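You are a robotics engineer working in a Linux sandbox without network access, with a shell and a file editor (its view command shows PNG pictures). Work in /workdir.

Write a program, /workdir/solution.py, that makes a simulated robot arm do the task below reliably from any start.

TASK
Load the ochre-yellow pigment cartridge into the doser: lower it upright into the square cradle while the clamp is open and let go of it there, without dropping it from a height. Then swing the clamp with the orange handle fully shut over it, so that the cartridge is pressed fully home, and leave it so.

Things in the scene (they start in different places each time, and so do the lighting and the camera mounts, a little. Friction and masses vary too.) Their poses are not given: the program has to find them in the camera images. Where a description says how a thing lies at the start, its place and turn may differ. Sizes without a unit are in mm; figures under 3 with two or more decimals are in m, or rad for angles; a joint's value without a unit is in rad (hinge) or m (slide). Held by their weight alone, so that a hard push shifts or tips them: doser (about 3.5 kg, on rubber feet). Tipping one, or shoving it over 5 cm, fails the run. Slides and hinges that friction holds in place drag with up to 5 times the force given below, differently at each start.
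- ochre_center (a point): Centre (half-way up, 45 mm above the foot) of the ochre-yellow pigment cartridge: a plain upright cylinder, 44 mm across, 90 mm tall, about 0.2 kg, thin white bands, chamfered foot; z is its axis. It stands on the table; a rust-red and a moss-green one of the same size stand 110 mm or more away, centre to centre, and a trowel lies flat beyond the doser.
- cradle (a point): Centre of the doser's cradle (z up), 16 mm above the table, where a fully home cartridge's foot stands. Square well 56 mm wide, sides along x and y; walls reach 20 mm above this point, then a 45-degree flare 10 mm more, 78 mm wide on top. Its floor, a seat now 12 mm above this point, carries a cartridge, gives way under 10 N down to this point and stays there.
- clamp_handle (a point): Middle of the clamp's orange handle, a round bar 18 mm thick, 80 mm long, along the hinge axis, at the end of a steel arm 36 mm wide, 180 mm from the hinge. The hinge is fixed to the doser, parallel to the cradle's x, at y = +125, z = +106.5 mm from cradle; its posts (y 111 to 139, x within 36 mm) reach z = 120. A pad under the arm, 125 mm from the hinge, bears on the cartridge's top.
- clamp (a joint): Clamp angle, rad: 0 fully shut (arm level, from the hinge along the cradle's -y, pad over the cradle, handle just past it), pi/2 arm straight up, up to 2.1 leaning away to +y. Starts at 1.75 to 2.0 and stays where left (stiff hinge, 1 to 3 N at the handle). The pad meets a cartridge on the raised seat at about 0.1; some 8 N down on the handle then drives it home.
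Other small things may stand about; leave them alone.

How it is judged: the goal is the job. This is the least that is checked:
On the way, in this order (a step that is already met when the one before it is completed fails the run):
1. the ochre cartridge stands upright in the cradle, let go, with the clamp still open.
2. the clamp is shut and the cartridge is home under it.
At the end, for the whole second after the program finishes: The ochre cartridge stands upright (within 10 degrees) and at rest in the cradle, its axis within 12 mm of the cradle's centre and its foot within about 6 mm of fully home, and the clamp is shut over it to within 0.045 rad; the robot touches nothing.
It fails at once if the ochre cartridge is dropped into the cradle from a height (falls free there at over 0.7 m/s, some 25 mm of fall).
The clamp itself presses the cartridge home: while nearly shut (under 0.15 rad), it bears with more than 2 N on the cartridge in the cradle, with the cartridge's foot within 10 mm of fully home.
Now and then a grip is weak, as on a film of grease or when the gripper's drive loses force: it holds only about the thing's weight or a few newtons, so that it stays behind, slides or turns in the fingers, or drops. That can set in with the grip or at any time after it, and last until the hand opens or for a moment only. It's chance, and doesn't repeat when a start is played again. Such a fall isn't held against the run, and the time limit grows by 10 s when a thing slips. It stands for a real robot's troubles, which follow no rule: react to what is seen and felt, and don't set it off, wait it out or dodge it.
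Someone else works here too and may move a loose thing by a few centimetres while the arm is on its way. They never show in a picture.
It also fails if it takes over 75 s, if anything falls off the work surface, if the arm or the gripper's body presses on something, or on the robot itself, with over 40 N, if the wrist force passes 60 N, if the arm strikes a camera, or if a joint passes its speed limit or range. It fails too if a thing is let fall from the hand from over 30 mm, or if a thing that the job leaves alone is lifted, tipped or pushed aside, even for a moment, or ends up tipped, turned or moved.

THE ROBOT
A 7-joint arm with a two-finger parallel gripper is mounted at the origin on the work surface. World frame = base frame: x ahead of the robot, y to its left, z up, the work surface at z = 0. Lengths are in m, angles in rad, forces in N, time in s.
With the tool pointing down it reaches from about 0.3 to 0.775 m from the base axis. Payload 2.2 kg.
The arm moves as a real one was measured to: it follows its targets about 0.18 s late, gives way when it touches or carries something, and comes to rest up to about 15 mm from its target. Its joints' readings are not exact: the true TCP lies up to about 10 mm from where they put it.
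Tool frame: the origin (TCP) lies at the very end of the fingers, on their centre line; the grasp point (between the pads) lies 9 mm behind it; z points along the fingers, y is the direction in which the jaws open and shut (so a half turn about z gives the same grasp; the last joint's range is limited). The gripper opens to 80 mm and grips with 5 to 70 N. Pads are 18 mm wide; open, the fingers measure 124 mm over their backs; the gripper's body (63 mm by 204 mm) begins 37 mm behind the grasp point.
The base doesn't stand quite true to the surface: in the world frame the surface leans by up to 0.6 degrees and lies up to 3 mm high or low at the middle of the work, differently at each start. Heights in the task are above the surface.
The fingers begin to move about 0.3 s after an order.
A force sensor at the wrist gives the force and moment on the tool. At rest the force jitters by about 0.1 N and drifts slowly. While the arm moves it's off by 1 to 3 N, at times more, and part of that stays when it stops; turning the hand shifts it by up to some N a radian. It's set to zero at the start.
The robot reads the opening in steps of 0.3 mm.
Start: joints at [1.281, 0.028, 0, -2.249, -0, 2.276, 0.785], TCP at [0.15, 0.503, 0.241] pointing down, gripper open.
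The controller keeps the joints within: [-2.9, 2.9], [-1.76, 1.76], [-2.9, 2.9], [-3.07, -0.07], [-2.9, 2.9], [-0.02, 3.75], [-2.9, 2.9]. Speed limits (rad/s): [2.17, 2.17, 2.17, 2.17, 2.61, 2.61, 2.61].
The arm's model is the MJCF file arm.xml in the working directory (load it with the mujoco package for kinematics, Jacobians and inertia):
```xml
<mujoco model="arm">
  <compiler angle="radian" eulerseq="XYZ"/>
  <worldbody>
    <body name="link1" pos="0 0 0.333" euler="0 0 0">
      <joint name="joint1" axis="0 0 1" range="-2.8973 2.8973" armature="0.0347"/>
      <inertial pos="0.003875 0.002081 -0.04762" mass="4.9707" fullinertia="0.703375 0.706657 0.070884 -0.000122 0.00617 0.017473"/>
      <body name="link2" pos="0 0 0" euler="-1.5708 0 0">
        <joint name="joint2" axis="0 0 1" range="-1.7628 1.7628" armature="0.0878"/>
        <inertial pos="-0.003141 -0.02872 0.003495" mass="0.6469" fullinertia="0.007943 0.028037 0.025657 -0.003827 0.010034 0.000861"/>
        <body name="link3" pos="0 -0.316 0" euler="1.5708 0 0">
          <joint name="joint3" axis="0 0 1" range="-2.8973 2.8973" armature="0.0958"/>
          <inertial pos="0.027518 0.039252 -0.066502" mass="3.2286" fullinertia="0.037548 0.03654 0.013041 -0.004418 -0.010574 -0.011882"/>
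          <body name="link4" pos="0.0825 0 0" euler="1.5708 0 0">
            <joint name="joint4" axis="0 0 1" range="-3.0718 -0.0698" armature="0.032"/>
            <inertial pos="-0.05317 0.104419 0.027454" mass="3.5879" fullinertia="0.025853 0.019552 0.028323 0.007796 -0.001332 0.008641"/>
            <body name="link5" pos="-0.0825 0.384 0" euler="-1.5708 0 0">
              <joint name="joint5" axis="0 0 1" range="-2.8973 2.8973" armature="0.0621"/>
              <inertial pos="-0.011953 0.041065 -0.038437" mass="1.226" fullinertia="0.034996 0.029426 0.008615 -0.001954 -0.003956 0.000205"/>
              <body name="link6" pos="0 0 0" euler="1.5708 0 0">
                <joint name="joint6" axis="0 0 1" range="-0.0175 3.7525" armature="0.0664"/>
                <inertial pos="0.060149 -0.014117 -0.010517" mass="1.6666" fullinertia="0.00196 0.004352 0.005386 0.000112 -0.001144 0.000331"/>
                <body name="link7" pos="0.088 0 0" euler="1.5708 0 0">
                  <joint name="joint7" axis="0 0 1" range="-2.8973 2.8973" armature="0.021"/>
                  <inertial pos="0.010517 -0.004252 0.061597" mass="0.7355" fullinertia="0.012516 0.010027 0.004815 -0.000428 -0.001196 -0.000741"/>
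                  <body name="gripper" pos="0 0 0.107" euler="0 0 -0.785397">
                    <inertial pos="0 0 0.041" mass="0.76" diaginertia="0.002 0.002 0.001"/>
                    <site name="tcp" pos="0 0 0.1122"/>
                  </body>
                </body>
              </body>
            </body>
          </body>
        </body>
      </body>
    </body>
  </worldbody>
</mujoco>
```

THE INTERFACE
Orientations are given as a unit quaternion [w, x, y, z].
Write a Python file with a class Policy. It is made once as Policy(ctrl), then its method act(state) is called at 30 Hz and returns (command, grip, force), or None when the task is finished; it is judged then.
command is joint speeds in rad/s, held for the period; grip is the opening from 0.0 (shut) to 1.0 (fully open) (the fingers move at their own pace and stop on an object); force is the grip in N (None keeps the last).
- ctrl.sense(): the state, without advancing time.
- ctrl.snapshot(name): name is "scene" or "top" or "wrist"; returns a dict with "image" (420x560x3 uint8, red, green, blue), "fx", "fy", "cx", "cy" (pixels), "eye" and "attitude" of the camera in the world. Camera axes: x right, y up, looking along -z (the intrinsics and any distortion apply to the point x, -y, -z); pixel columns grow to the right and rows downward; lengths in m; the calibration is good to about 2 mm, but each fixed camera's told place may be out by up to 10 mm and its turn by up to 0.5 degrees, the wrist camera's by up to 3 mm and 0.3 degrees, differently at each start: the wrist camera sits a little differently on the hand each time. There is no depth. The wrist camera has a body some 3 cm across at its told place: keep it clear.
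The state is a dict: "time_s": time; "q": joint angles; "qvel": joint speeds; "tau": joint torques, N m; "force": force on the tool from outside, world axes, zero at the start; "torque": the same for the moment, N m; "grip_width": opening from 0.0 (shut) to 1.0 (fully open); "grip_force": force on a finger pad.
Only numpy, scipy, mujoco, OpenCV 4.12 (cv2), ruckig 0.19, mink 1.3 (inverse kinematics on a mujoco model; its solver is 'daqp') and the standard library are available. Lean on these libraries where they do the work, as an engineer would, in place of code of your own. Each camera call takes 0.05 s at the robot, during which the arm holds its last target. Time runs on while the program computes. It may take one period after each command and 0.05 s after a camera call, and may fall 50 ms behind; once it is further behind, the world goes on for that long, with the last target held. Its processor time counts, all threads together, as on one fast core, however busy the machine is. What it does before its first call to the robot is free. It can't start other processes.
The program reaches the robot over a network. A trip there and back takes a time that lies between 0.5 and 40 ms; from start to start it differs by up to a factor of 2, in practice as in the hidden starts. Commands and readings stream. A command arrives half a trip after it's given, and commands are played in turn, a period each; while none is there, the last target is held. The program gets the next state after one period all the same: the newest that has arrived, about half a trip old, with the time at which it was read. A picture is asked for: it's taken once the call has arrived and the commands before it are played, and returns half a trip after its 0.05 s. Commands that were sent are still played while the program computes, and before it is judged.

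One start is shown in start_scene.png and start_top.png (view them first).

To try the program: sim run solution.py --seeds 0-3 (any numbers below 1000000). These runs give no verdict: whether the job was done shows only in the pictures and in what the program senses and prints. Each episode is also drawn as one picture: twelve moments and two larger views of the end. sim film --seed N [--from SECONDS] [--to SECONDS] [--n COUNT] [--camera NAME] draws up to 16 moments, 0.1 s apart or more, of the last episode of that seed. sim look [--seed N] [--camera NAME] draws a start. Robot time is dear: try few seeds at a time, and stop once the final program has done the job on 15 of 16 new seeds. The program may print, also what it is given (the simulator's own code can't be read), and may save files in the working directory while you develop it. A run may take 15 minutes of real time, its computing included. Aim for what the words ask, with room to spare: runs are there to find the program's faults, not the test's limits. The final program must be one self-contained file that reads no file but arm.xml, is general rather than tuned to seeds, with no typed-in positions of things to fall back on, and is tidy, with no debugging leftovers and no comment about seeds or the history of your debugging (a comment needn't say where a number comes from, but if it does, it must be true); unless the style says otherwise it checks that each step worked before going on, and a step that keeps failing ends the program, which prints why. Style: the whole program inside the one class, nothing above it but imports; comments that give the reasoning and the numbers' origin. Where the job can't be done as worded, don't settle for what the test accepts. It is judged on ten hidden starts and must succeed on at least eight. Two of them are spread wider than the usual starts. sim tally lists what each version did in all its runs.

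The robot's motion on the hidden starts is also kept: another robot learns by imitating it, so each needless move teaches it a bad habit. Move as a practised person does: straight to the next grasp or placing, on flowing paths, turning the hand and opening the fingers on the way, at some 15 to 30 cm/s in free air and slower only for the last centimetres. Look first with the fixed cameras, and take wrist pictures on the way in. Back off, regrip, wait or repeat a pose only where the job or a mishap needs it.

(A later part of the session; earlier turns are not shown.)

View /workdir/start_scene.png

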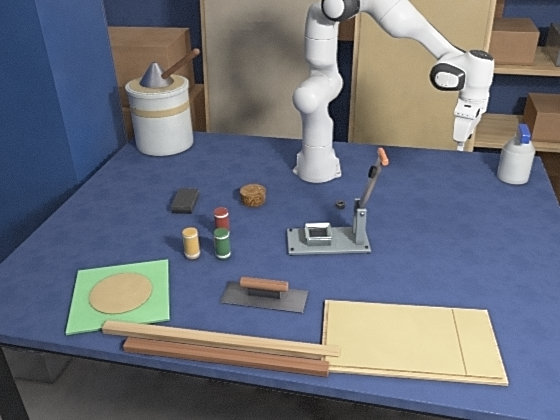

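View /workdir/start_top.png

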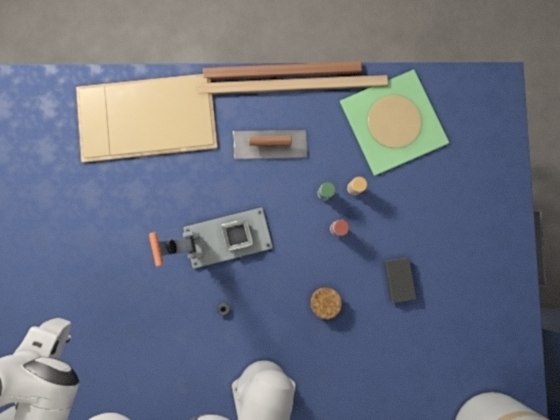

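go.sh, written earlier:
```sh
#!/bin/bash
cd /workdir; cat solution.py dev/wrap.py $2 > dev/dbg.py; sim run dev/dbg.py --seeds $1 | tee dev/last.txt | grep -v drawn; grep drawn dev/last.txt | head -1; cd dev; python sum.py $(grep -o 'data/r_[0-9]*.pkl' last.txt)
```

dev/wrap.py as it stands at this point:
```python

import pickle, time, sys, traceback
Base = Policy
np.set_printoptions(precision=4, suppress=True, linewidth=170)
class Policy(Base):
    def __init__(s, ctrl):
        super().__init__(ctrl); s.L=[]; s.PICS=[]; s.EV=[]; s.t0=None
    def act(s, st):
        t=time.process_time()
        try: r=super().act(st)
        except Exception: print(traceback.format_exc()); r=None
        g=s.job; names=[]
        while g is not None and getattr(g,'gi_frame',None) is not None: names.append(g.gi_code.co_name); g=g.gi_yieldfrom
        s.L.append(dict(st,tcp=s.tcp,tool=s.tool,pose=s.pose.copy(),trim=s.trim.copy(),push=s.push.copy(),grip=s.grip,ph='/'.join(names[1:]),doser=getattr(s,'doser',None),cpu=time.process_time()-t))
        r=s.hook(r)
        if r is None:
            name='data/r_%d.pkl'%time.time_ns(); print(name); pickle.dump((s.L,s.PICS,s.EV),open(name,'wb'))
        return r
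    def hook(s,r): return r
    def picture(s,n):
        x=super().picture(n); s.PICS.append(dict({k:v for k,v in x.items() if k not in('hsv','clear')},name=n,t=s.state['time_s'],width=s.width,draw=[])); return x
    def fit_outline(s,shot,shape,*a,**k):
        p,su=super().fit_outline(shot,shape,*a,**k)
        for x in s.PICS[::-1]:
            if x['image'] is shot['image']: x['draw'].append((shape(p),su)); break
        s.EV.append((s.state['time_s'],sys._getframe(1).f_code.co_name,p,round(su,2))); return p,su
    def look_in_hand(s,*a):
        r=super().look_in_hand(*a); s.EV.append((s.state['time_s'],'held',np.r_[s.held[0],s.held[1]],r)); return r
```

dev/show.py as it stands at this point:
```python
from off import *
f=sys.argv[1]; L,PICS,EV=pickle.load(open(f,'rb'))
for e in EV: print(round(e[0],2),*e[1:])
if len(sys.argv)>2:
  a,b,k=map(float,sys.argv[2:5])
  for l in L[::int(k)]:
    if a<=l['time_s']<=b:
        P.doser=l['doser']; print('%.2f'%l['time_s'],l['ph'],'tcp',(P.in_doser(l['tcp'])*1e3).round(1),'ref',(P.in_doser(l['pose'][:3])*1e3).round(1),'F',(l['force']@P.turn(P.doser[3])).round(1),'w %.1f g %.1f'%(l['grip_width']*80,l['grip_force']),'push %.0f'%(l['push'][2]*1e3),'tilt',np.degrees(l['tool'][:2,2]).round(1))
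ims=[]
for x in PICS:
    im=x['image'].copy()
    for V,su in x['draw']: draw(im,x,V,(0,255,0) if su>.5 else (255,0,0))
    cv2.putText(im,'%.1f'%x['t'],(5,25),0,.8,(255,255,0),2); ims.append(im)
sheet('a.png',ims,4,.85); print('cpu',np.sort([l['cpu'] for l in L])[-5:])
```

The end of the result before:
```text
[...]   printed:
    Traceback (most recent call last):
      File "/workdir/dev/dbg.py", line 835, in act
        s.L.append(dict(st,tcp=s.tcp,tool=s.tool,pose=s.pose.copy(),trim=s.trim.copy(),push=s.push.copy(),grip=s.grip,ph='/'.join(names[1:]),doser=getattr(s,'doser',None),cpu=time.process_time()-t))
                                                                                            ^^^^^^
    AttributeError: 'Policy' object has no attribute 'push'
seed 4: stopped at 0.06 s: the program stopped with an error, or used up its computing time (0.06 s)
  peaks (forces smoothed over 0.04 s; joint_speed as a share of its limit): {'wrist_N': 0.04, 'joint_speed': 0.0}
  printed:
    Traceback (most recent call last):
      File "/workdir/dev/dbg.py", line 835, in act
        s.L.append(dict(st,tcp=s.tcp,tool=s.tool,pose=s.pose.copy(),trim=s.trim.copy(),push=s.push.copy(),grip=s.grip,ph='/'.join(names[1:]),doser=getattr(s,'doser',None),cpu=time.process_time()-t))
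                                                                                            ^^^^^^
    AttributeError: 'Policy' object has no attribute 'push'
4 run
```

```bash
cd /workdir; sed -i 's/push=s.push.copy(),//' dev/wrap.py; sed -i "s/'push %.0f'%(l\['push'\]\[2\]\*1e3),//" dev/show.py; dev/go.sh 1-4
```

```text
seed 1: ran (17.22 s)
  peaks (forces smoothed over 0.04 s; joint_speed as a share of its limit): {'wrist_N': 36.05, 'joint_speed': 0.36}
  printed:
    15.9 s: the cartridge is home and the clamp is shut
    data/r_1799214898459861285.pkl
seed 2: ran (19.06 s)
  peaks (forces smoothed over 0.04 s; joint_speed as a share of its limit): {'wrist_N': 28.58, 'joint_speed': 0.3}; upsets: ['ochre was moved 19 mm at 3.1 s']
  printed:
    17.7 s: the cartridge is home and the clamp is shut
    data/r_1799214903019350409.pkl
seed 3: ran (19.66 s)
  peaks (forces smoothed over 0.04 s; joint_speed as a share of its limit): {'wrist_N': 37.23, 'joint_speed': 0.42}; upsets: ['ochre was moved 25 mm at 2.8 s']
  printed:
    18.3 s: the cartridge is home and the clamp is shut
    data/r_1799214899011200477.pkl
seed 4: ran (17.14 s)
  peaks (forces smoothed over 0.04 s; joint_speed as a share of its limit): {'wrist_N': 16.71, 'joint_speed': 0.35}
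  printed:
    15.8 s: the cartridge is home and the clamp is shut
    data/r_1799214896762550886.pkl
4 run
seed 1 drawn, picture: /workdir/pics/film_17_1.png
data/r_1799214898459861285.pkl T 15.9 pics 11 cpu 0.050 yaw 0.30 [0.5392 0.1488]
    0.0 pick       end [-158.2 -231.    47.3] Fmin [-1.1 -1.6 -2. ] Fmax [2.1 2.1 2.4]  
    5.3 place      end [ 2.6 -3.3 74. ] Fmin [-2.2 -1.2 -5.3] Fmax [1.9 2.4 5.7] gmin 40 
    8.7 swing      end [ -2.7 -29.7 137.8] Fmin [-4.5 -1.3 -1.5] Fmax [1.7 7.  5.8] mid F [-2.7  4.8  1.8] 
   13.2 press      end [  4.2 -32.3 165.8] Fmin [-9.  -0.3 -2.1] Fmax [ 1.5  4.  35.6]  zmin 112.1
   15.9            end [  4.5 -32.3 171.7] Fmin [ 0.4 -0.   1.4] Fmax [ 0.4 -0.   1.4]  
  held [(5.8, [3.0, -1.0, 15.0], [0.01, -0.02]), (6.8, [4.0, -2.0, 14.0], [0.01, -0.01]), (7.0, [4.0, -2.0, 14.0], [0.01, -0.02])]
  sup d0.00 d0.22 d0.54 d0.89 h0.99 c1.00 c0.41 d0.55 c0.26 c0.78 c0.73 c0.73 c0.77 c0.83 c0.56 d0.80 c0.61 d0.77 c0.58 d0.90 c0.88 c0.88 h0.69 h0.48
  handle [[1.847, 0.003, 0.001, -0.0], [1.89, 0.006, 0.001, -0.002], [-0.013, -0.002, 0.0, -0.0]]
data/r_1799214903019350409.pkl T 17.7 pics 10 cpu 0.044 yaw -0.21 [0.5259 0.0826]
    0.0 pick       end [ 127.3 -256.3   43.9] Fmin [-1.5 -1.3 -1.8] Fmax [2.2 1.8 1.3]  
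    7.4 place      end [-0.2 -0.2 72.1] Fmin [-2.8 -1.8 -4.4] Fmax [1.8 2.2 6.2] gmin 40 
   10.8 swing      end [  4.5 -34.8 132.5] Fmin [-2.9 -1.4 -2.1] Fmax [2.5 5.  1.6] mid F [-2.2  2.6 -0. ] 
   15.5 press      end [ 12.1 -33.4 167.2] Fmin [-6.7 -1.5 -2.4] Fmax [ 1.6  2.9 28.4]  zmin 112.1
   17.7            end [ 12.3 -33.4 172.6] Fmin [0.3 0.  1.5] Fmax [0.3 0.  1.5]  
  held [(8.0, [-0.0, 0.0, 13.0], [-0.01, 0.03]), (8.9, [-0.0, 0.0, 13.0], [-0.01, 0.03]), (9.3, [1.0, 0.0, 12.0], [-0.01, 0.02])]
  sup d0.89 h0.66 c0.92 d0.86 c0.85 c0.88 c0.89 c0.89 c0.80 d0.85 c0.80 d0.81 c0.71 d0.83 c0.84 c0.82 h0.61 h0.69
  handle [[1.887, -0.001, -0.0, -0.001], [1.877, 0.003, -0.0, 0.001], [-0.01, -0.004, -0.0, -0.0]]
data/r_1799214899011200477.pkl T 18.3 pics 10 cpu 0.043 yaw 0.08 [0.5247 0.0469]
    0.0 pick       end [-142.5 -319.3   42.3] Fmin [-2.3 -2.  -1.7] Fmax [1.5 2.1 1.8]  
    7.1 place      end [ 0.8 -3.4 70.9] Fmin [-3.3 -2.2 -3.7] Fmax [2.3 1.9 6.2] gmin 40 
   10.8 swing      end [  0.6 -30.3 138.8] Fmin [-5.6 -1.3 -3. ] Fmax [1.2 7.1 4.4] mid F [-3.6  5.4  2.1] 
   15.7 press      end [  8.  -32.5 163.5] Fmin [-9.7 -1.4 -2. ] Fmax [ 1.4  3.1 36.6]  zmin 112.1
   18.3            end [  8.5 -32.6 169.3] Fmin [0.9 0.9 1.5] Fmax [0.9 0.9 1.5]  
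  held [(7.7, [3.0, 1.0, 12.0], [-0.0, 0.01]), (8.8, [2.0, 1.0, 12.0], [0.0, 0.01]), (9.2, [3.0, 0.0, 12.0], [-0.0, 0.01])]
  sup d0.93 h0.58 c1.00 c0.41 d0.00 d0.00 c0.91 c0.93 c0.93 c0.94 c0.81 d0.87 c0.88 d0.87 c0.84 d0.89 c0.84 c0.83 h0.87 h0.59
  handle [[2.012, -0.001, -0.0, -0.001], [2.008, 0.002, 0.001, 0.001], [-0.003, -0.005, 0.001, -0.0]]
data/r_1799214896762550886.pkl T 15.8 pics 10 cpu 0.039 yaw -0.22 [ 0.6065 -0.0569]
    0.0 pick       end [-122.9  -78.    47.5] Fmin [-1.5 -2.1 -2.3] Fmax [2.  1.5 1.4]  
    6.2 place      end [ 0.8  2.4 72.9] Fmin [-2.3 -1.1 -4.4] Fmax [2.2 1.6 5.7] gmin 40 
    9.2 swing      end [  3.7 -30.4 136.6] Fmin [-4.2 -1.5 -1.8] Fmax [2.1 6.7 4.8] mid F [-3.1  4.5  2.6] 
   14.0 press      end [ 11.5 -31.2 171.2] Fmin [-6.7 -1.3 -2. ] Fmax [ 0.4  0.5 16.8]  zmin 116.6
   15.8            end [ 11.6 -31.2 177.2] Fmin [ 0.3 -0.3  1.1] Fmax [ 0.3 -0.3  1.1]  
  held [(6.7, [-2.0, 0.0, 13.0], [-0.01, 0.01]), (7.2, [-2.0, 0.0, 13.0], [-0.01, 0.01]), (7.7, [-2.0, 0.0, 14.0], [-0.01, 0.01])]
  sup d0.94 h0.50 c0.33 c1.00 d0.00 d0.00 c0.94 c0.94 c0.83 c0.85 c0.82 d0.86 c0.80 d0.83 c0.81 d0.91 c0.76 c0.76 h0.81 h0.44
  handle [[1.985, 0.002, -0.001, -0.0], [2.016, 0.005, -0.0, 0.001], [-0.003, -0.003, 0.003, -0.0]]
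```

```bash
cd /workdir/dev; python show.py data/r_1799214899011200477.pkl 2 20 3 | cut -c1-150
```

View /workdir/pics/a.png

```text
0.0 fit_doser [0.5171 0.0503 0.016  0.0511] 0.93
0.0 find_handle [ 2.0123 -0.0012 -0.0005 -0.0009] 0.58
0.0 fit_cartridge [ 0.0003  0.0051  0.0002  0.0011 -0.0001 -0.    ] 1.0
0.0 fit_cartridge [-0.0141  0.0155  0.0001  0.0006 -0.001   0.    ] 0.41
1.99 fit_doser [0.5171 0.0503 0.016  0.0511] 0.0
1.99 fit_doser [0.5171 0.0503 0.016  0.0511] 0.0
3.33 fit_cartridge [-0.0071  0.0218  0.0036 -0.0103 -0.0118  0.001 ] 0.91
3.33 fit_cartridge [-0.0031  0.0104  0.004  -0.0155 -0.0147  0.0122] 0.93
3.48 fit_cartridge [-0.0013 -0.0008 -0.0012  0.0096  0.004  -0.0066] 0.93
3.48 fit_cartridge [-0.0019  0.0065 -0.0011  0.0098  0.0036 -0.0021] 0.94
7.67 fit_cartridge [0.0011 0.0005 0.0013 0.0087 0.0059 0.0002] 0.81
7.67 held [ 0.0026  0.0005  0.0118 -0.0002  0.0087 -0.9998] None
8.84 fit_doser [0.5214 0.0492 0.0179 0.0879] 0.87
8.84 fit_cartridge [-0.0001 -0.     -0.0001 -0.0003 -0.0026  0.    ] 0.88
8.84 held [ 0.0025  0.0005  0.0117  0.0023  0.0085 -0.9998] None
9.18 fit_doser [0.5242 0.0491 0.0177 0.0862] 0.87
9.18 fit_cartridge [ 0.0001 -0.0001  0.0001  0.0019  0.0042 -0.0002] 0.84
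9.18 held [ 0.0026  0.0005  0.0118 -0.0018  0.0104 -0.9997] None
11.5 fit_doser [0.5247 0.0469 0.0171 0.0841] 0.89
11.5 fit_cartridge [ 0.001  -0.0013  0.0031 -0.0062 -0.0217  0.0479] 0.84
11.5 fit_cartridge [-0.0005  0.0092  0.0031 -0.0089 -0.0212  0.0604] 0.83
12.46 find_handle [2.0083 0.0016 0.0006 0.0009] 0.87
18.29 find_handle [-0.0034 -0.0046  0.0012 -0.    ] 0.59
2.12 pick tcp [-232.    37.4  186. ] ref [-222.5   -0.4  182.6] F [ 0.2 -2.   0.3] w 79.9 g 0.0 tilt [-0.4  0.2]
2.23 pick tcp [-227.4   19.7  186. ] ref [-215.9  -26.2  178.7] F [0.3 0.  0.3] w 79.9 g 0.0 tilt [0.  0.4]
2.33 pick tcp [-221.7    1.5  186.6] ref [-209.3  -52.   174.6] F [0.9 1.  0.5] w 79.9 g 0.0 tilt [0.9 0.5]
2.42 pick tcp [-216.6  -22.   185. ] ref [-202.7  -77.7  170.1] F [-0.1 -0.5  1.2] w 79.9 g 0.0 tilt [1.6 0.4]
2.52 pick tcp [-212.   -48.3  181.9] ref [-196.1 -103.3  165.3] F [-1.1 -0.2  0.2] w 79.9 g 0.0 tilt [2.  0.3]
2.62 pick tcp [-207.   -74.7  178.4] ref [-189.5 -128.9  160. ] F [ 1.1 -0.3 -1.6] w 79.9 g 0.0 tilt [2.2 0. ]
2.73 pick tcp [-201.3 -100.5  174.4] ref [-182.9 -154.4  154.2] F [ 0.6  0.1 -0.1] w 79.9 g 0.0 tilt [ 2.3 -0.2]
2.83 pick tcp [-195.2 -125.8  169.8] ref [-176.4 -179.7  147.9] F [-0.1  0.5  0.4] w 79.9 g 0.0 tilt [ 2.2 -0.3]
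2.92 pick tcp [-188.8 -150.9  164.6] ref [-170.  -204.8  140.8] F [-0.3 -0.  -0.6] w 79.9 g 0.0 tilt [ 2.1 -0.5]
3.02 pick tcp [-182.5 -175.9  158.5] ref [-163.6 -229.7  132.8] F [-0.4 -0.6  0.2] w 79.9 g 0.0 tilt [ 1.9 -0.6]
3.12 pick tcp [-176.2 -200.8  151.7] ref [-157.4 -253.9  123.7] F [-1.4  0.8 -0.7] w 79.9 g 0.0 tilt [ 1.7 -0.6]
3.23 pick tcp [-170.  -225.6  143.9] ref [-152.3 -273.7  114.9] F [-0.2 -0.8  0.2] w 79.9 g 0.0 tilt [ 1.5 -0.7]
3.33 pick tcp [-164.  -249.5  135. ] ref [-147.9 -290.9  105.8] F [ 0.4 -1.   0.7] w 79.9 g 0.0 tilt [ 1.3 -0.7]
3.48 pick tcp [-156.1 -280.7  119.2] ref [-146.9 -301.5   99.4] F [-0.1 -0.5  0.1] w 79.9 g 0.0 tilt [ 0.9 -0.6]
3.64 pick tcp [-151.  -298.3  105.9] ref [-148.6 -303.7   92.7] F [ 0.4 -1.  -0.1] w 79.9 g 0.0 tilt [ 0.5 -0.4]
3.74 pick tcp [-150.  -303.6   99.8] ref [-147.3 -303.2   84.5] F [ 0.7 -0.6  0.7] w 79.9 g 0.0 tilt [ 0.2 -0.2]
3.84 pick tcp [-151.3 -304.5   92.9] ref [-146.6 -302.9   82.1] F [-0.3 -0.4 -0.1] w 79.9 g 0.0 tilt [-0.  -0.1]
3.94 pick tcp [-150.6 -303.4   86.5] ref [-146.7 -302.7   82.2] F [0.  0.4 0.1] w 79.9 g 0.0 tilt [-0.  -0.1]
4.04 pick tcp [-151.1 -301.5   81.7] ref [-146.6 -303.    81.9] F [ 0.  -0.  -0.7] w 79.9 g 0.0 tilt [-0.3  0.2]
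4.14 pick tcp [-151.2 -300.7   80.6] ref [-146.5 -303.3   81.5] F [-0.3  0.1 -0. ] w 79.9 g 0.0 tilt [-0.4  0.2]
4.24 pick tcp [-150.3 -301.4   81.3] ref [-146.4 -303.7   81.1] F [ 0.1  0.1 -0.2] w 79.9 g 0.0 tilt [-0.3  0.2]
4.34 pick tcp [-149.  -302.4   82.3] ref [-146.3 -304.    80.7] F [-0.2 -0.3 -0.3] w 79.9 g 0.0 tilt [-0.2  0.1]
4.44 pick tcp [-148.  -303.1   83. ] ref [-146.3 -304.3   80.4] F [-0.2 -0.   0. ] w 79.9 g 0.0 tilt [-0.1 -0. ]
4.54 pick tcp [-147.7 -303.3   83.2] ref [-146.2 -304.6   80. ] F [-0.3  0.1 -0. ] w 79.9 g 0.0 tilt [-0. -0.]
4.64 pick tcp [-147.8 -303.3   82.8] ref [-146.1 -304.9   79.6] F [-0.4  0.2 -0. ] w 79.9 g 0.0 tilt [-0.1 -0. ]
4.74 pick tcp [-147.8 -303.3   82.1] ref [-146.  -305.2   79.2] F [-0.2  0.2 -0.2] w 79.9 g 0.0 tilt [-0.1  0. ]
4.84 pick tcp [-147.4 -303.6   81.2] ref [-145.9 -305.5   78.8] F [-0.2  0.3 -0.4] w 79.9 g 0.0 tilt [-0.2  0.1]
4.94 pick tcp [-146.8 -304.    80.4] ref [-145.9 -305.8   78.4] F [-0.3  0.1 -0.3] w 79.9 g 0.0 tilt [-0.1  0. ]
5.04 pick tcp [-146.3 -304.4   79.6] ref [-145.8 -306.1   78. ] F [-0.1  0.1 -0.3] w 79.9 g 0.0 tilt [-0.1  0. ]
5.14 pick tcp [-146.  -304.6   78.9] ref [-145.7 -306.4   77.6] F [-0.1  0.  -0.1] w 79.9 g 0.0 tilt [-0.1  0. ]
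5.24 pick tcp [-145.9 -304.7   78.3] ref [-145.6 -306.7   77.2] F [-0.  -0.1 -0.1] w 79.9 g 0.0 tilt [-0.1  0. ]
5.34 pick tcp [-145.7 -304.8   77.8] ref [-145.6 -307.    76.8] F [-0.2  0.1 -0.2] w 79.9 g 0.0 tilt [-0.1  0. ]
5.44 pick tcp [-145.5 -305.    77.5] ref [-145.5 -307.3   76.4] F [-0.1  0.1  0. ] w 79.9 g 0.0 tilt [-0.1  0. ]
5.54 pick tcp [-145.2 -305.2   77.2] ref [-145.4 -307.6   76. ] F [ 0.1  0.  -0.3] w 79.9 g 0.0 tilt [-0.1  0. ]
5.64 pick tcp [-145.  -305.5   76.8] ref [-145.3 -307.9   75.6] F [-0.  -0.  -0.1] w 79.9 g 0.0 tilt [-0.1  0. ]
5.74 pick tcp [-144.9 -305.9   76.3] ref [-145.3 -308.2   75.2] F [-0.1  0.3  0. ] w 79.9 g 0.0 tilt [-0.1  0. ]
5.84 pick tcp [-145.  -306.5   75.8] ref [-144.8 -310.    72.4] F [-0.2 -0.1 -0.2] w 79.9 g 0.0 tilt [-0.1  0. ]
5.94 pick tcp [-144.5 -307.6   75.4] ref [-144.  -313.2   66.4] F [-0.1  0.7 -0.1] w 79.9 g 0.0 tilt [ 0.  -0.1]
6.04 pick tcp [-143.  -310.8   74.4] ref [-143.3 -315.6   59.8] F [-0.3 -0.1  0.6] w 79.9 g 0.0 tilt [ 0.4 -0.3]
6.14 pick tcp [-141.9 -315.    70.9] ref [-142.9 -317.2   53. ] F [-0.2 -0.5  0.3] w 79.9 g 0.0 tilt [ 0.6 -0.5]
6.24 pick tcp [-141.5 -318.5   64.7] ref [-142.8 -317.7   47.1] F [-0.8  0.2  0.4] w 79.9 g 0.0 tilt [ 0.7 -0.5]
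6.34 pick tcp [-141.1 -320.3   56.7] ref [-142.8 -317.7   46. ] F [-0.4 -0.1 -0.3] w 79.9 g 0.0 tilt [ 0.6 -0.5]
6.44 pick/hold tcp [-141.6 -320.    48.3] ref [-142.8 -317.7   46. ] F [ 0.1 -0.5 -0.7] w 79.9 g 0.0 tilt [ 0.3 -0.3]
6.54 pick/hold tcp [-144.1 -318.    41.8] ref [-142.8 -317.7   46. ] F [-0.4  0.3 -1. ] w 79.9 g 0.0 tilt [-0.3  0.1]
6.64 pick/hold tcp [-144.9 -317.4   40.1] ref [-142.8 -317.7   46. ] F [-0.3  0.3  0. ] w 79.9 g 0.0 tilt [-0.5  0.2]
6.74 pick/hold tcp [-144.3 -317.9   40.5] ref [-142.8 -317.7   46. ] F [-0.1  0.2 -0.1] w 77.1 g 0.0 tilt [-0.4  0.2]
6.84 pick/hold tcp [-143.5 -318.6   41.1] ref [-142.8 -317.7   46. ] F [-0.2  0.1 -0.4] w 68.4 g 0.0 tilt [-0.3  0.1]
6.94 pick/hold tcp [-142.8 -319.1   41.7] ref [-142.8 -317.7   46. ] F [-0.2  0.1 -0.3] w 58.7 g 0.0 tilt [-0.2  0.1]
7.04 pick/hold tcp [-142.6 -319.2   42.1] ref [-142.8 -317.7   46. ] F [-0.2 -0.2 -0.2] w 48.8 g 0.0 tilt [-0.2  0. ]
7.14 place tcp [-142.3 -319.3   42.5] ref [-142.8 -317.7   46.4] F [-0.  -0.1 -1.9] w 42.9 g 40.0 tilt [-0.1  0. ]
7.24 place tcp [-142.3 -319.3   42.5] ref [-142.8 -317.6   51.8] F [-0.1 -0.1 -1.9] w 42.9 g 40.0 tilt [-0.1  0. ]
7.34 place tcp [-142.3 -319.2   42.6] ref [-142.3 -316.7   65.1] F [-0.1 -0.2 -2. ] w 42.9 g 40.0 tilt [-0.2  0. ]
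7.44 place tcp [-142.9 -318.5   44.4] ref [-140.5 -312.6   85.9] F [-0.4 -0.1 -3. ] w 42.9 g 40.0 tilt [-0.4  0.2]
7.54 place tcp [-142.6 -317.3   52. ] ref [-135.9 -302.4  109.8] F [ 0.  -0.5 -3.7] w 42.9 g 40.0 tilt [-0.7  0.5]
7.64 place tcp [-139.9 -314.4   68.1] ref [-128.6 -286.3  130.1] F [-0.9 -0.9 -3. ] w 42.9 g 40.0 tilt [-1.   0.7]
7.81 place tcp [-128.2 -299.6  108.1] ref [-119.6 -266.8  145.9] F [-0.3 -2.1 -0.1] w 42.9 g 40.0 tilt [-0.9  0.6]
7.91 place tcp [-121.2 -286.7  127.7] ref [-109.3 -244.4  156.5] F [-1.1 -0.3 -0.5] w 42.9 g 40.0 tilt [-0.6  0.4]
8.01 place tcp [-114.7 -270.9  141.9] ref [ -98.5 -220.5  162.8] F [-0.5 -1.  -1.1] w 42.9 g 40.0 tilt [-0.5  0.3]
8.11 place tcp [-105.5 -250.3  152.9] ref [ -87.5 -196.1  166.2] F [-0.2 -0.9 -0.5] w 42.9 g 40.0 tilt [-0.4  0.2]
8.21 place tcp [ -93.3 -226.6  161.6] ref [ -76.4 -171.5  167.5] F [-1.3 -0.7 -2.1] w 42.9 g 40.0 tilt [-0.  0.]
8.31 place tcp [ -81.2 -200.9  167.2] ref [ -65.3 -146.9  167.3] F [-0.1  0.2 -0.3] w 42.9 g 40.0 tilt [ 0.4 -0.1]
8.41 place tcp [ -71.4 -174.5  167.8] ref [ -54.2 -122.3  166.5] F [ 0.2 -0.9 -1.4] w 42.9 g 40.0 tilt [ 0.4 -0.1]
8.51 place tcp [ -63.5 -148.5  167.4] ref [-43.1 -97.7 165.1] F [ 0.8 -0.1 -1.4] w 42.9 g 40.0 tilt [ 0.3 -0.1]
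8.61 place tcp [ -55.9 -123.2  167. ] ref [-32.  -73.2 162.9] F [-0.1  0.1 -1.8] w 42.9 g 40.0 tilt [ 0.3 -0.1]
8.71 place tcp [-46.9 -98.7 166.6] ref [-21.2 -49.2 159.3] F [ 0.2  0.1 -2.3] w 42.9 g 40.0 tilt [ 0.4 -0. ]
8.81 place tcp [-36.7 -74.5 165.7] ref [-12.  -28.8 154.3] F [-0.5 -0.4 -1.3] w 42.9 g 40.0 tilt [ 0.5 -0. ]
8.97 place tcp [-24.5 -34.8 159.8] ref [ -7.7 -10.8 145.5] F [ 2.3  0.8 -1.7] w 42.9 g 40.0 tilt [0.9 0.1]
9.07 place tcp [-16.7 -20.7 155.4] ref [ -0.5  -2.4 133.2] F [ 0.5  1.1 -1.8] w 42.9 g 40.0 tilt [0.9 0.1]
9.18 place tcp [-12.1  -9.9 150.2] ref [ -2.9  -2.  119.2] F [ 0.4  0.  -0.6] w 42.9 g 40.0 tilt [1.  0.1]
9.33 place tcp [ -6.6  -0.8 132. ] ref [ -1.1  -2.6 108.5] F [-0.2 -0.  -1.8] w 42.9 g 40.0 tilt [0.7 0.1]
9.43 place tcp [ -6.9  -1.2 118.3] ref [ -0.1  -2.7 100.1] F [-1.3  0.1 -2.4] w 42.9 g 40.0 tilt [0.3 0.1]
9.53 place tcp [ -4.2  -2.2 108.2] ref [-0.1 -2.7 96.9] F [-0.2 -0.2 -1.5] w 42.9 g 40.0 tilt [0.4 0.1]
9.63 place tcp [ -2.5  -2.9 100. ] ref [-0.1 -2.7 93.2] F [-0.2  0.1 -1.9] w 42.9 g 40.0 tilt [0.4 0.1]
9.73 place tcp [-2.5 -3.2 94. ] ref [-0.1 -2.7 88.7] F [ 0.  -0.4 -2.1] w 42.9 g 40.0 tilt [0.1 0.1]
9.83 place tcp [-2.5 -3.3 90.3] ref [-0.1 -2.7 84.2] F [-0.2 -0.2 -2. ] w 42.9 g 40.0 tilt [0.1 0.1]
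9.93 place tcp [-2.3 -3.3 87.5] ref [-0.1 -2.7 79.7] F [-0.4 -0.3 -1.5] w 42.9 g 40.0 tilt [0.1 0.1]
10.03 place tcp [-2.  -3.3 84.6] ref [-0.1 -2.7 75.2] F [-0.2  0.5 -2. ] w 42.9 g 40.0 tilt [0.1 0.1]
10.13 place tcp [-1.6 -3.3 81.3] ref [-0.1 -2.7 70.7] F [-0.4  0.1 -1.6] w 42.9 g 40.0 tilt [0.2 0.1]
10.23 place tcp [-1.1 -3.3 77.3] ref [-0.1 -2.7 66.2] F [-0.1 -0.6 -1.7] w 42.9 g 40.0 tilt [0.2 0.1]
10.33 place tcp [-0.7 -3.3 72.9] ref [-0.1 -2.7 61.7] F [-0.4 -0.4 -1.8] w 42.9 g 40.0 tilt [0.3 0.1]
10.43 place/hold tcp [ 0.5 -3.3 70.5] ref [-0.6 -3.3 71.3] F [-1.5  0.1  3. ] w 42.9 g 40.0 tilt [0.4 0.1]
10.53 place/hold tcp [ 1.  -3.4 70.7] ref [-0.6 -3.3 71.3] F [-0.7  0.2 -0.3] w 42.9 g 40.0 tilt [0.5 0.1]
10.63 place/hold tcp [ 1.  -3.4 70.7] ref [-0.6 -3.3 71.3] F [-0.2  0.2 -0.9] w 42.9 g 40.0 tilt [0.5 0.1]
10.73 place/hold tcp [ 0.8 -3.4 70.8] ref [-0.6 -3.3 71.3] F [-0.2 -0.  -0.6] w 45.7 g 0.2 tilt [0.3 0.1]
10.83 swing tcp [ 0.9 -3.4 71. ] ref [-0.6 -3.3 71.4] F [-0.3  0.2 -0.2] w 54.4 g 0.0 tilt [0.2 0.1]
10.93 swing tcp [ 1.2 -3.4 71.3] ref [-0.6 -3.3 74.5] F [-0.1  0.   0. ] w 64.4 g 0.0 tilt [0.2 0.1]
11.03 swing tcp [ 1.2 -3.4 71.4] ref [-0.6 -3.1 85.1] F [-0.3  0.  -0.2] w 74.1 g 0.0 tilt [0.2 0.1]
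11.13 swing tcp [ 0.5 -3.4 72.6] ref [ -0.6  -2.4 103.8] F [-0.   0.1 -1.2] w 79.2 g 0.0 tilt [-0.1  0.1]
11.23 swing tcp [ 0.5 -3.4 79.2] ref [ -0.5  -0.7 129.2] F [-0.8  0.3 -0.9] w 79.9 g 0.0 tilt [-0.4  0. ]
11.33 swing tcp [ 3.3 -3.4 95.2] ref [ -0.5   2.3 156. ] F [-0.9 -0.  -1.6] w 79.9 g 0.0 tilt [-0.4  0. ]
11.43 swing tcp [  7.7  -2.7 121. ] ref [ -0.4   6.3 182.7] F [ 0.3 -0.  -0.3] w 79.9 g 0.0 tilt [-0.1  0. ]
11.59 swing tcp [ 10.4   4.6 171.2] ref [ -0.7  13.6 209.9] F [0.2 0.  0.3] w 79.9 g 0.0 tilt [0.2 0.1]
11.69 swing tcp [  9.5   9.  198.1] ref [ -0.6  19.7 236.1] F [0.3 0.6 0.9] w 79.9 g 0.0 tilt [0.6 0.1]
11.79 swing tcp [  7.1  13.2 218.8] ref [ -0.6  29.6 261.2] F [-1.3  0.3 -0.7] w 79.9 g 0.0 tilt [0.6 0.1]
11.89 swing tcp [  5.7  18.6 239.9] ref [ -0.5  45.7 282.7] F [ 1.1 -0.5 -0.3] w 79.2 g 0.0 tilt [0.5 0.1]
11.99 swing tcp [  5.1  27.5 263.2] ref [ -0.5  67.3 298.6] F [ 0.3 -0.  -1.2] w 71.5 g 0.0 tilt [0.4 0.1]
12.09 swing tcp [  4.5  42.2 286.2] ref [ -0.6  92.4 308.5] F [ 0.4 -0.9  0.2] w 61.8 g 0.0 tilt [0.5 0.1]
12.19 swing tcp [  3.   63.  304.6] ref [ -0.6 118.9 313.6] F [-0.4 -1.2  1.9] w 52.1 g 0.0 tilt [0.5 0.1]
12.29 swing tcp [  0.6  88.1 313.9] ref [ -0.6 145.8 314.8] F [-0.7  0.2  1.8] w 42.1 g 0.0 tilt [0.3 0.1]
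12.39 swing tcp [ -2.5 114.8 317.2] ref [ -0.7 172.8 314.3] F [-0.2  1.2  0.5] w 32.2 g 0.0 tilt [0.1 0. ]
12.56 swing tcp [ -4.8 159.6 316.7] ref [ -0.7 197.2 313. ] F [1.  0.7 0.3] w 15.6 g 0.0 tilt [0.1 0. ]
12.66 swing tcp [ -5.  180.6 314.5] ref [ -0.8 218.9 310.5] F [-0.5  0.8  0.3] w 5.6 g 0.0 tilt [0. 0.]
12.76 swing tcp [ -4.1 196.5 312.6] ref [ -0.8 236.  305.6] F [ 0.  -0.7 -0.7] w 0.8 g 0.0 tilt [-0.  0.]
12.86 swing tcp [ -2.8 213.8 311.5] ref [ -0.9 248.3 295.7] F [-0.5  0.  -0.5] w 0.5 g 0.0 tilt [0.1 0.1]
12.96 swing tcp [ -1.9 231.6 309. ] ref [ -0.9 248.9 283.2] F [1.1 0.7 1.1] w 0.5 g 0.0 tilt [0.3 0.2]
13.06 swing tcp [ -2.9 244.8 299.6] ref [ -0.9 246.5 273.4] F [-0.7  0.9  1. ] w 0.5 g 0.0 tilt [0.1 0.1]
13.16 swing tcp [ -1.9 249.1 285.1] ref [ -0.8 238.  264.5] F [-0.1  1.  -0.4] w 0.5 g 0.0 tilt [-0.4 -0.2]
13.26 swing tcp [  1.  246.6 270.6] ref [ -0.8 225.2 262.6] F [-1.   0.2 -1.8] w 0.5 g 0.0 tilt [-0.7 -0.4]
13.36 swing tcp [  4.4 239.1 262. ] ref [ -0.8 212.4 264.6] F [-0.7  0.2 -0.2] w 0.5 g 0.0 tilt [-0.5 -0.3]
13.46 swing tcp [  7.7 227.3 260.1] ref [ -0.8 200.2 268.9] F [ 0.8  0.3 -0.4] w 0.5 g 0.0 tilt [-0.4 -0.2]
13.56 swing tcp [  8.9 216.5 262.9] ref [ -0.7 187.6 272.4] F [-1.7  5.3 -2.1] w 0.5 g 2.9 tilt [-0.4 -0.1]
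13.66 swing tcp [  7.7 208.8 266.3] ref [ -0.7 172.5 275.4] F [ 0.9  6.3 -1.2] w 0.5 g 3.0 tilt [-0.3 -0. ]
13.76 swing tcp [  7.6 198.9 269.9] ref [ -0.7 155.6 277.1] F [-1.2  6.3  1. ] w 0.5 g 3.2 tilt [-0.1  0. ]
13.86 swing tcp [  7.3 185.4 274. ] ref [ -0.6 138.6 277.2] F [-2.8  6.2  0.6] w 0.5 g 3.2 tilt [-0.1  0.1]
13.96 swing tcp [  7.  169.2 277.5] ref [ -0.6 121.6 275.9] F [-4.4  6.6  1.2] w 0.5 g 3.0 tilt [0.1 0.1]
14.06 swing tcp [  6.2 151.4 279.6] ref [ -0.6 104.8 273.6] F [-5.6  6.6  1.5] w 0.5 g 2.9 tilt [0.1 0.1]
14.16 swing tcp [  5.4 133.1 279.9] ref [ -0.5  88.1 270.2] F [-4.4  6.   1.2] w 0.5 g 2.8 tilt [-0.   0.1]
14.26 swing tcp [  4.6 115.1 278.5] ref [ -0.5  71.8 265.2] F [-4.2  5.8  1. ] w 0.5 g 2.7 tilt [-0.2  0. ]
14.36 swing tcp [  4.   97.8 275.2] ref [ -0.5  56.1 258.7] F [-4.2  5.1  2.4] w 0.5 g 2.6 tilt [-0.4 -0. ]
14.46 swing tcp [  3.6  80.8 269.9] ref [ -0.4  41.2 250.5] F [-2.7  5.6  3.8] w 0.5 g 2.3 tilt [-0.5 -0. ]
14.56 swing tcp [  3.   63.9 262.8] ref [ -0.4  27.2 240.9] F [-1.9  4.   3. ] w 0.5 g 2.3 tilt [-0.6 -0. ]
14.66 swing tcp [  2.1  47.9 254.2] ref [ -0.4  14.2 229.9] F [-1.2  3.9  2.2] w 0.5 g 2.5 tilt [-0.5 -0. ]
14.76 swing tcp [  1.6  33.6 244.2] ref [ -0.3   2.5 217.5] F [-1.   5.5  3.1] w 0.5 g 2.6 tilt [-0.5  0. ]
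14.86 swing tcp [  1.2  20.5 233.2] ref [ -0.3  -7.8 203.9] F [-1.8  3.6  3. ] w 0.5 g 2.6 tilt [-0.5  0. ]
14.96 swing tcp [  0.9   8.7 221.1] ref [ -0.3 -16.7 189.4] F [-0.9  5.   2.7] w 0.5 g 2.5 tilt [-0.4  0. ]
15.06 swing tcp [  0.6  -1.7 207.9] ref [ -0.3 -24.1 174.1] F [-1.4  3.5  2.7] w 0.5 g 2.5 tilt [-0.4  0. ]
15.16 swing tcp [  0.4 -10.6 193.9] ref [ -0.3 -29.4 159.3] F [-0.3  4.4  4.4] w 0.5 g 2.4 tilt [-0.4  0. ]
15.26 swing tcp [  0.2 -18.1 179.1] ref [ -0.3 -32.3 148.6] F [-1.4  4.2  2.9] w 0.5 g 2.4 tilt [-0.3  0.1]
15.36 swing tcp [  0.2 -23.8 164.7] ref [ -0.3 -34.6 139.3] F [-0.4  4.2  3.4] w 0.5 g 2.4 tilt [-0.3  0.1]
15.46 swing tcp [  0.3 -27.4 152.3] ref [ -0.3 -35.6 134.9] F [-1.1  3.6  3.2] w 0.5 g 2.3 tilt [-0.4  0.1]
15.56 swing tcp [  0.5 -29.6 142.9] ref [ -0.3 -36.2 132.2] F [-1.5  3.2  3.3] w 0.5 g 2.3 tilt [-0.4  0.1]
15.66 press tcp [  0.6 -30.5 137.4] ref [ -0.4 -36.  130.5] F [-1.9  3.1  3.9] w 0.5 g 2.3 tilt [-0.5  0.1]
15.76 press tcp [  0.7 -30.8 135.5] ref [ -0.9 -35.5 126.5] F [-2.6  2.7  3.8] w 0.5 g 2.3 tilt [-0.5  0.1]
15.86 press tcp [  0.5 -30.8 135. ] ref [ -1.3 -35.  122.5] F [-1.7  2.2  4.2] w 0.5 g 2.3 tilt [-0.4  0.1]
15.96 press tcp [  0.5 -30.9 133.1] ref [ -1.5 -34.8 118.5] F [-1.1  0.5  4.8] w 0.5 g 2.4 tilt [-0.2  0.1]
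16.06 press tcp [  0.5 -31.2 129.8] ref [ -1.8 -34.7 114.5] F [-1.8  0.5  4.2] w 0.5 g 2.4 tilt [0.  0.1]
16.16 press tcp [  0.6 -31.5 127.1] ref [ -2.5 -34.6 110.5] F [-3.4  1.1  9.1] w 0.5 g 4.8 tilt [0.2 0.1]
16.26 press tcp [  0.5 -31.5 126.4] ref [ -3.1 -34.4 106.5] F [-2.7  0.6 10.1] w 0.5 g 4.9 tilt [0.3 0.1]
16.36 press tcp [  0.5 -31.6 125.2] ref [ -3.6 -34.4 102.5] F [-2.6  0.1 10. ] w 0.5 g 4.9 tilt [0.5 0.1]
16.46 press tcp [  0.5 -31.8 122.9] ref [ -4.2 -34.3  98.5] F [-2.7  0.2 10.1] w 0.5 g 5.0 tilt [0.6 0.1]
16.56 press tcp [  0.5 -32.  119.6] ref [ -4.7 -34.3  94.5] F [-2.3  0.2 10.1] w 0.5 g 5.0 tilt [0.7 0.1]
16.66 press tcp [  0.6 -32.2 115.8] ref [ -5.2 -34.2  90.5] F [-2.7  0.2 10.3] w 0.5 g 5.1 tilt [0.7 0.1]
16.76 press tcp [  0.7 -32.3 112.6] ref [ -6.2 -34.2  86.5] F [-9.7  0.5 28.6] w 0.5 g 15.8 tilt [0.7 0.1]
16.86 press tcp [  0.7 -32.3 112.6] ref [ -7.4 -34.1  82.5] F [-5.8  0.7 17.9] w 0.5 g 8.9 tilt [0.7 0.1]
16.96 press tcp [  0.6 -32.3 112.4] ref [ -8.8 -33.9  78.5] F [-7.4  0.8 24.4] w 0.5 g 12.2 tilt [0.7 0.1]
17.06 press tcp [  0.5 -32.3 112.3] ref [-10.3 -33.7  74.5] F [-7.5  1.2 26.8] w 0.5 g 13.4 tilt [0.8 0.1]
17.16 press tcp [  0.5 -32.3 112.3] ref [-11.8 -33.4  70.5] F [-7.4  1.8 29. ] w 0.5 g 14.6 tilt [0.9 0.1]
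17.26 press tcp [  0.4 -32.3 112.2] ref [-13.2 -33.   66.5] F [-7.4  2.2 31.2] w 0.5 g 15.8 tilt [1.1 0.1]
17.36 press tcp [  0.4 -32.2 112.2] ref [-14.7 -32.6  62.5] F [-7.6  2.  33.6] w 0.5 g 16.8 tilt [1.3 0.1]
17.46 press tcp [  0.3 -32.2 112.1] ref [-15.2 -32.4  61.5] F [-7.9  1.9 35.8] w 0.5 g 18.0 tilt [1.4 0.1]
17.56 press tcp [  0.3 -32.2 112.1] ref [-14.5 -32.4  66.9] F [-6.8  2.  34. ] w 0.5 g 17.1 tilt [1.5 0.1]
17.66 press tcp [  0.4 -32.2 112.3] ref [-12.6 -32.4  80.1] F [-4.5  1.6 26.1] w 0.5 g 13.1 tilt [1.5 0.1]
17.76 press tcp [  0.5 -32.2 112.5] ref [ -9.6 -32.4 101.1] F [-2.5  1.5 18. ] w 0.5 g 9.1 tilt [1.5 0.1]
17.86 press tcp [  0.4 -32.2 113.1] ref [ -6.  -32.3 126.7] F [1.4 0.4 1.7] w 0.5 g 0.8 tilt [1.2 0.1]
17.96 press tcp [ -1.2 -32.1 114.4] ref [ -2.9 -32.3 149.2] F [-0.9 -0.1 -1.4] w 0.5 g 0.0 tilt [0.1 0.1]
18.06 press tcp [  0.4 -32.1 123.9] ref [ -0.8 -32.2 164.2] F [-0.4  0.2 -1.8] w 0.5 g 0.0 tilt [-0.8  0. ]
18.16 press tcp [  4.7 -32.4 142.8] ref [  0.2 -32.2 171.2] F [ 0.7 -1.4 -0.4] w 0.5 g 0.0 tilt [-1.1  0. ]
18.26 press tcp [  8.  -32.5 163.5] ref [  0.4 -32.2 172.1] F [1.4 0.8 0.1] w 0.5 g 0.0 tilt [-0.9  0.1]
cpu [0.0286 0.0305 0.0324 0.0432 0.065 ]
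```

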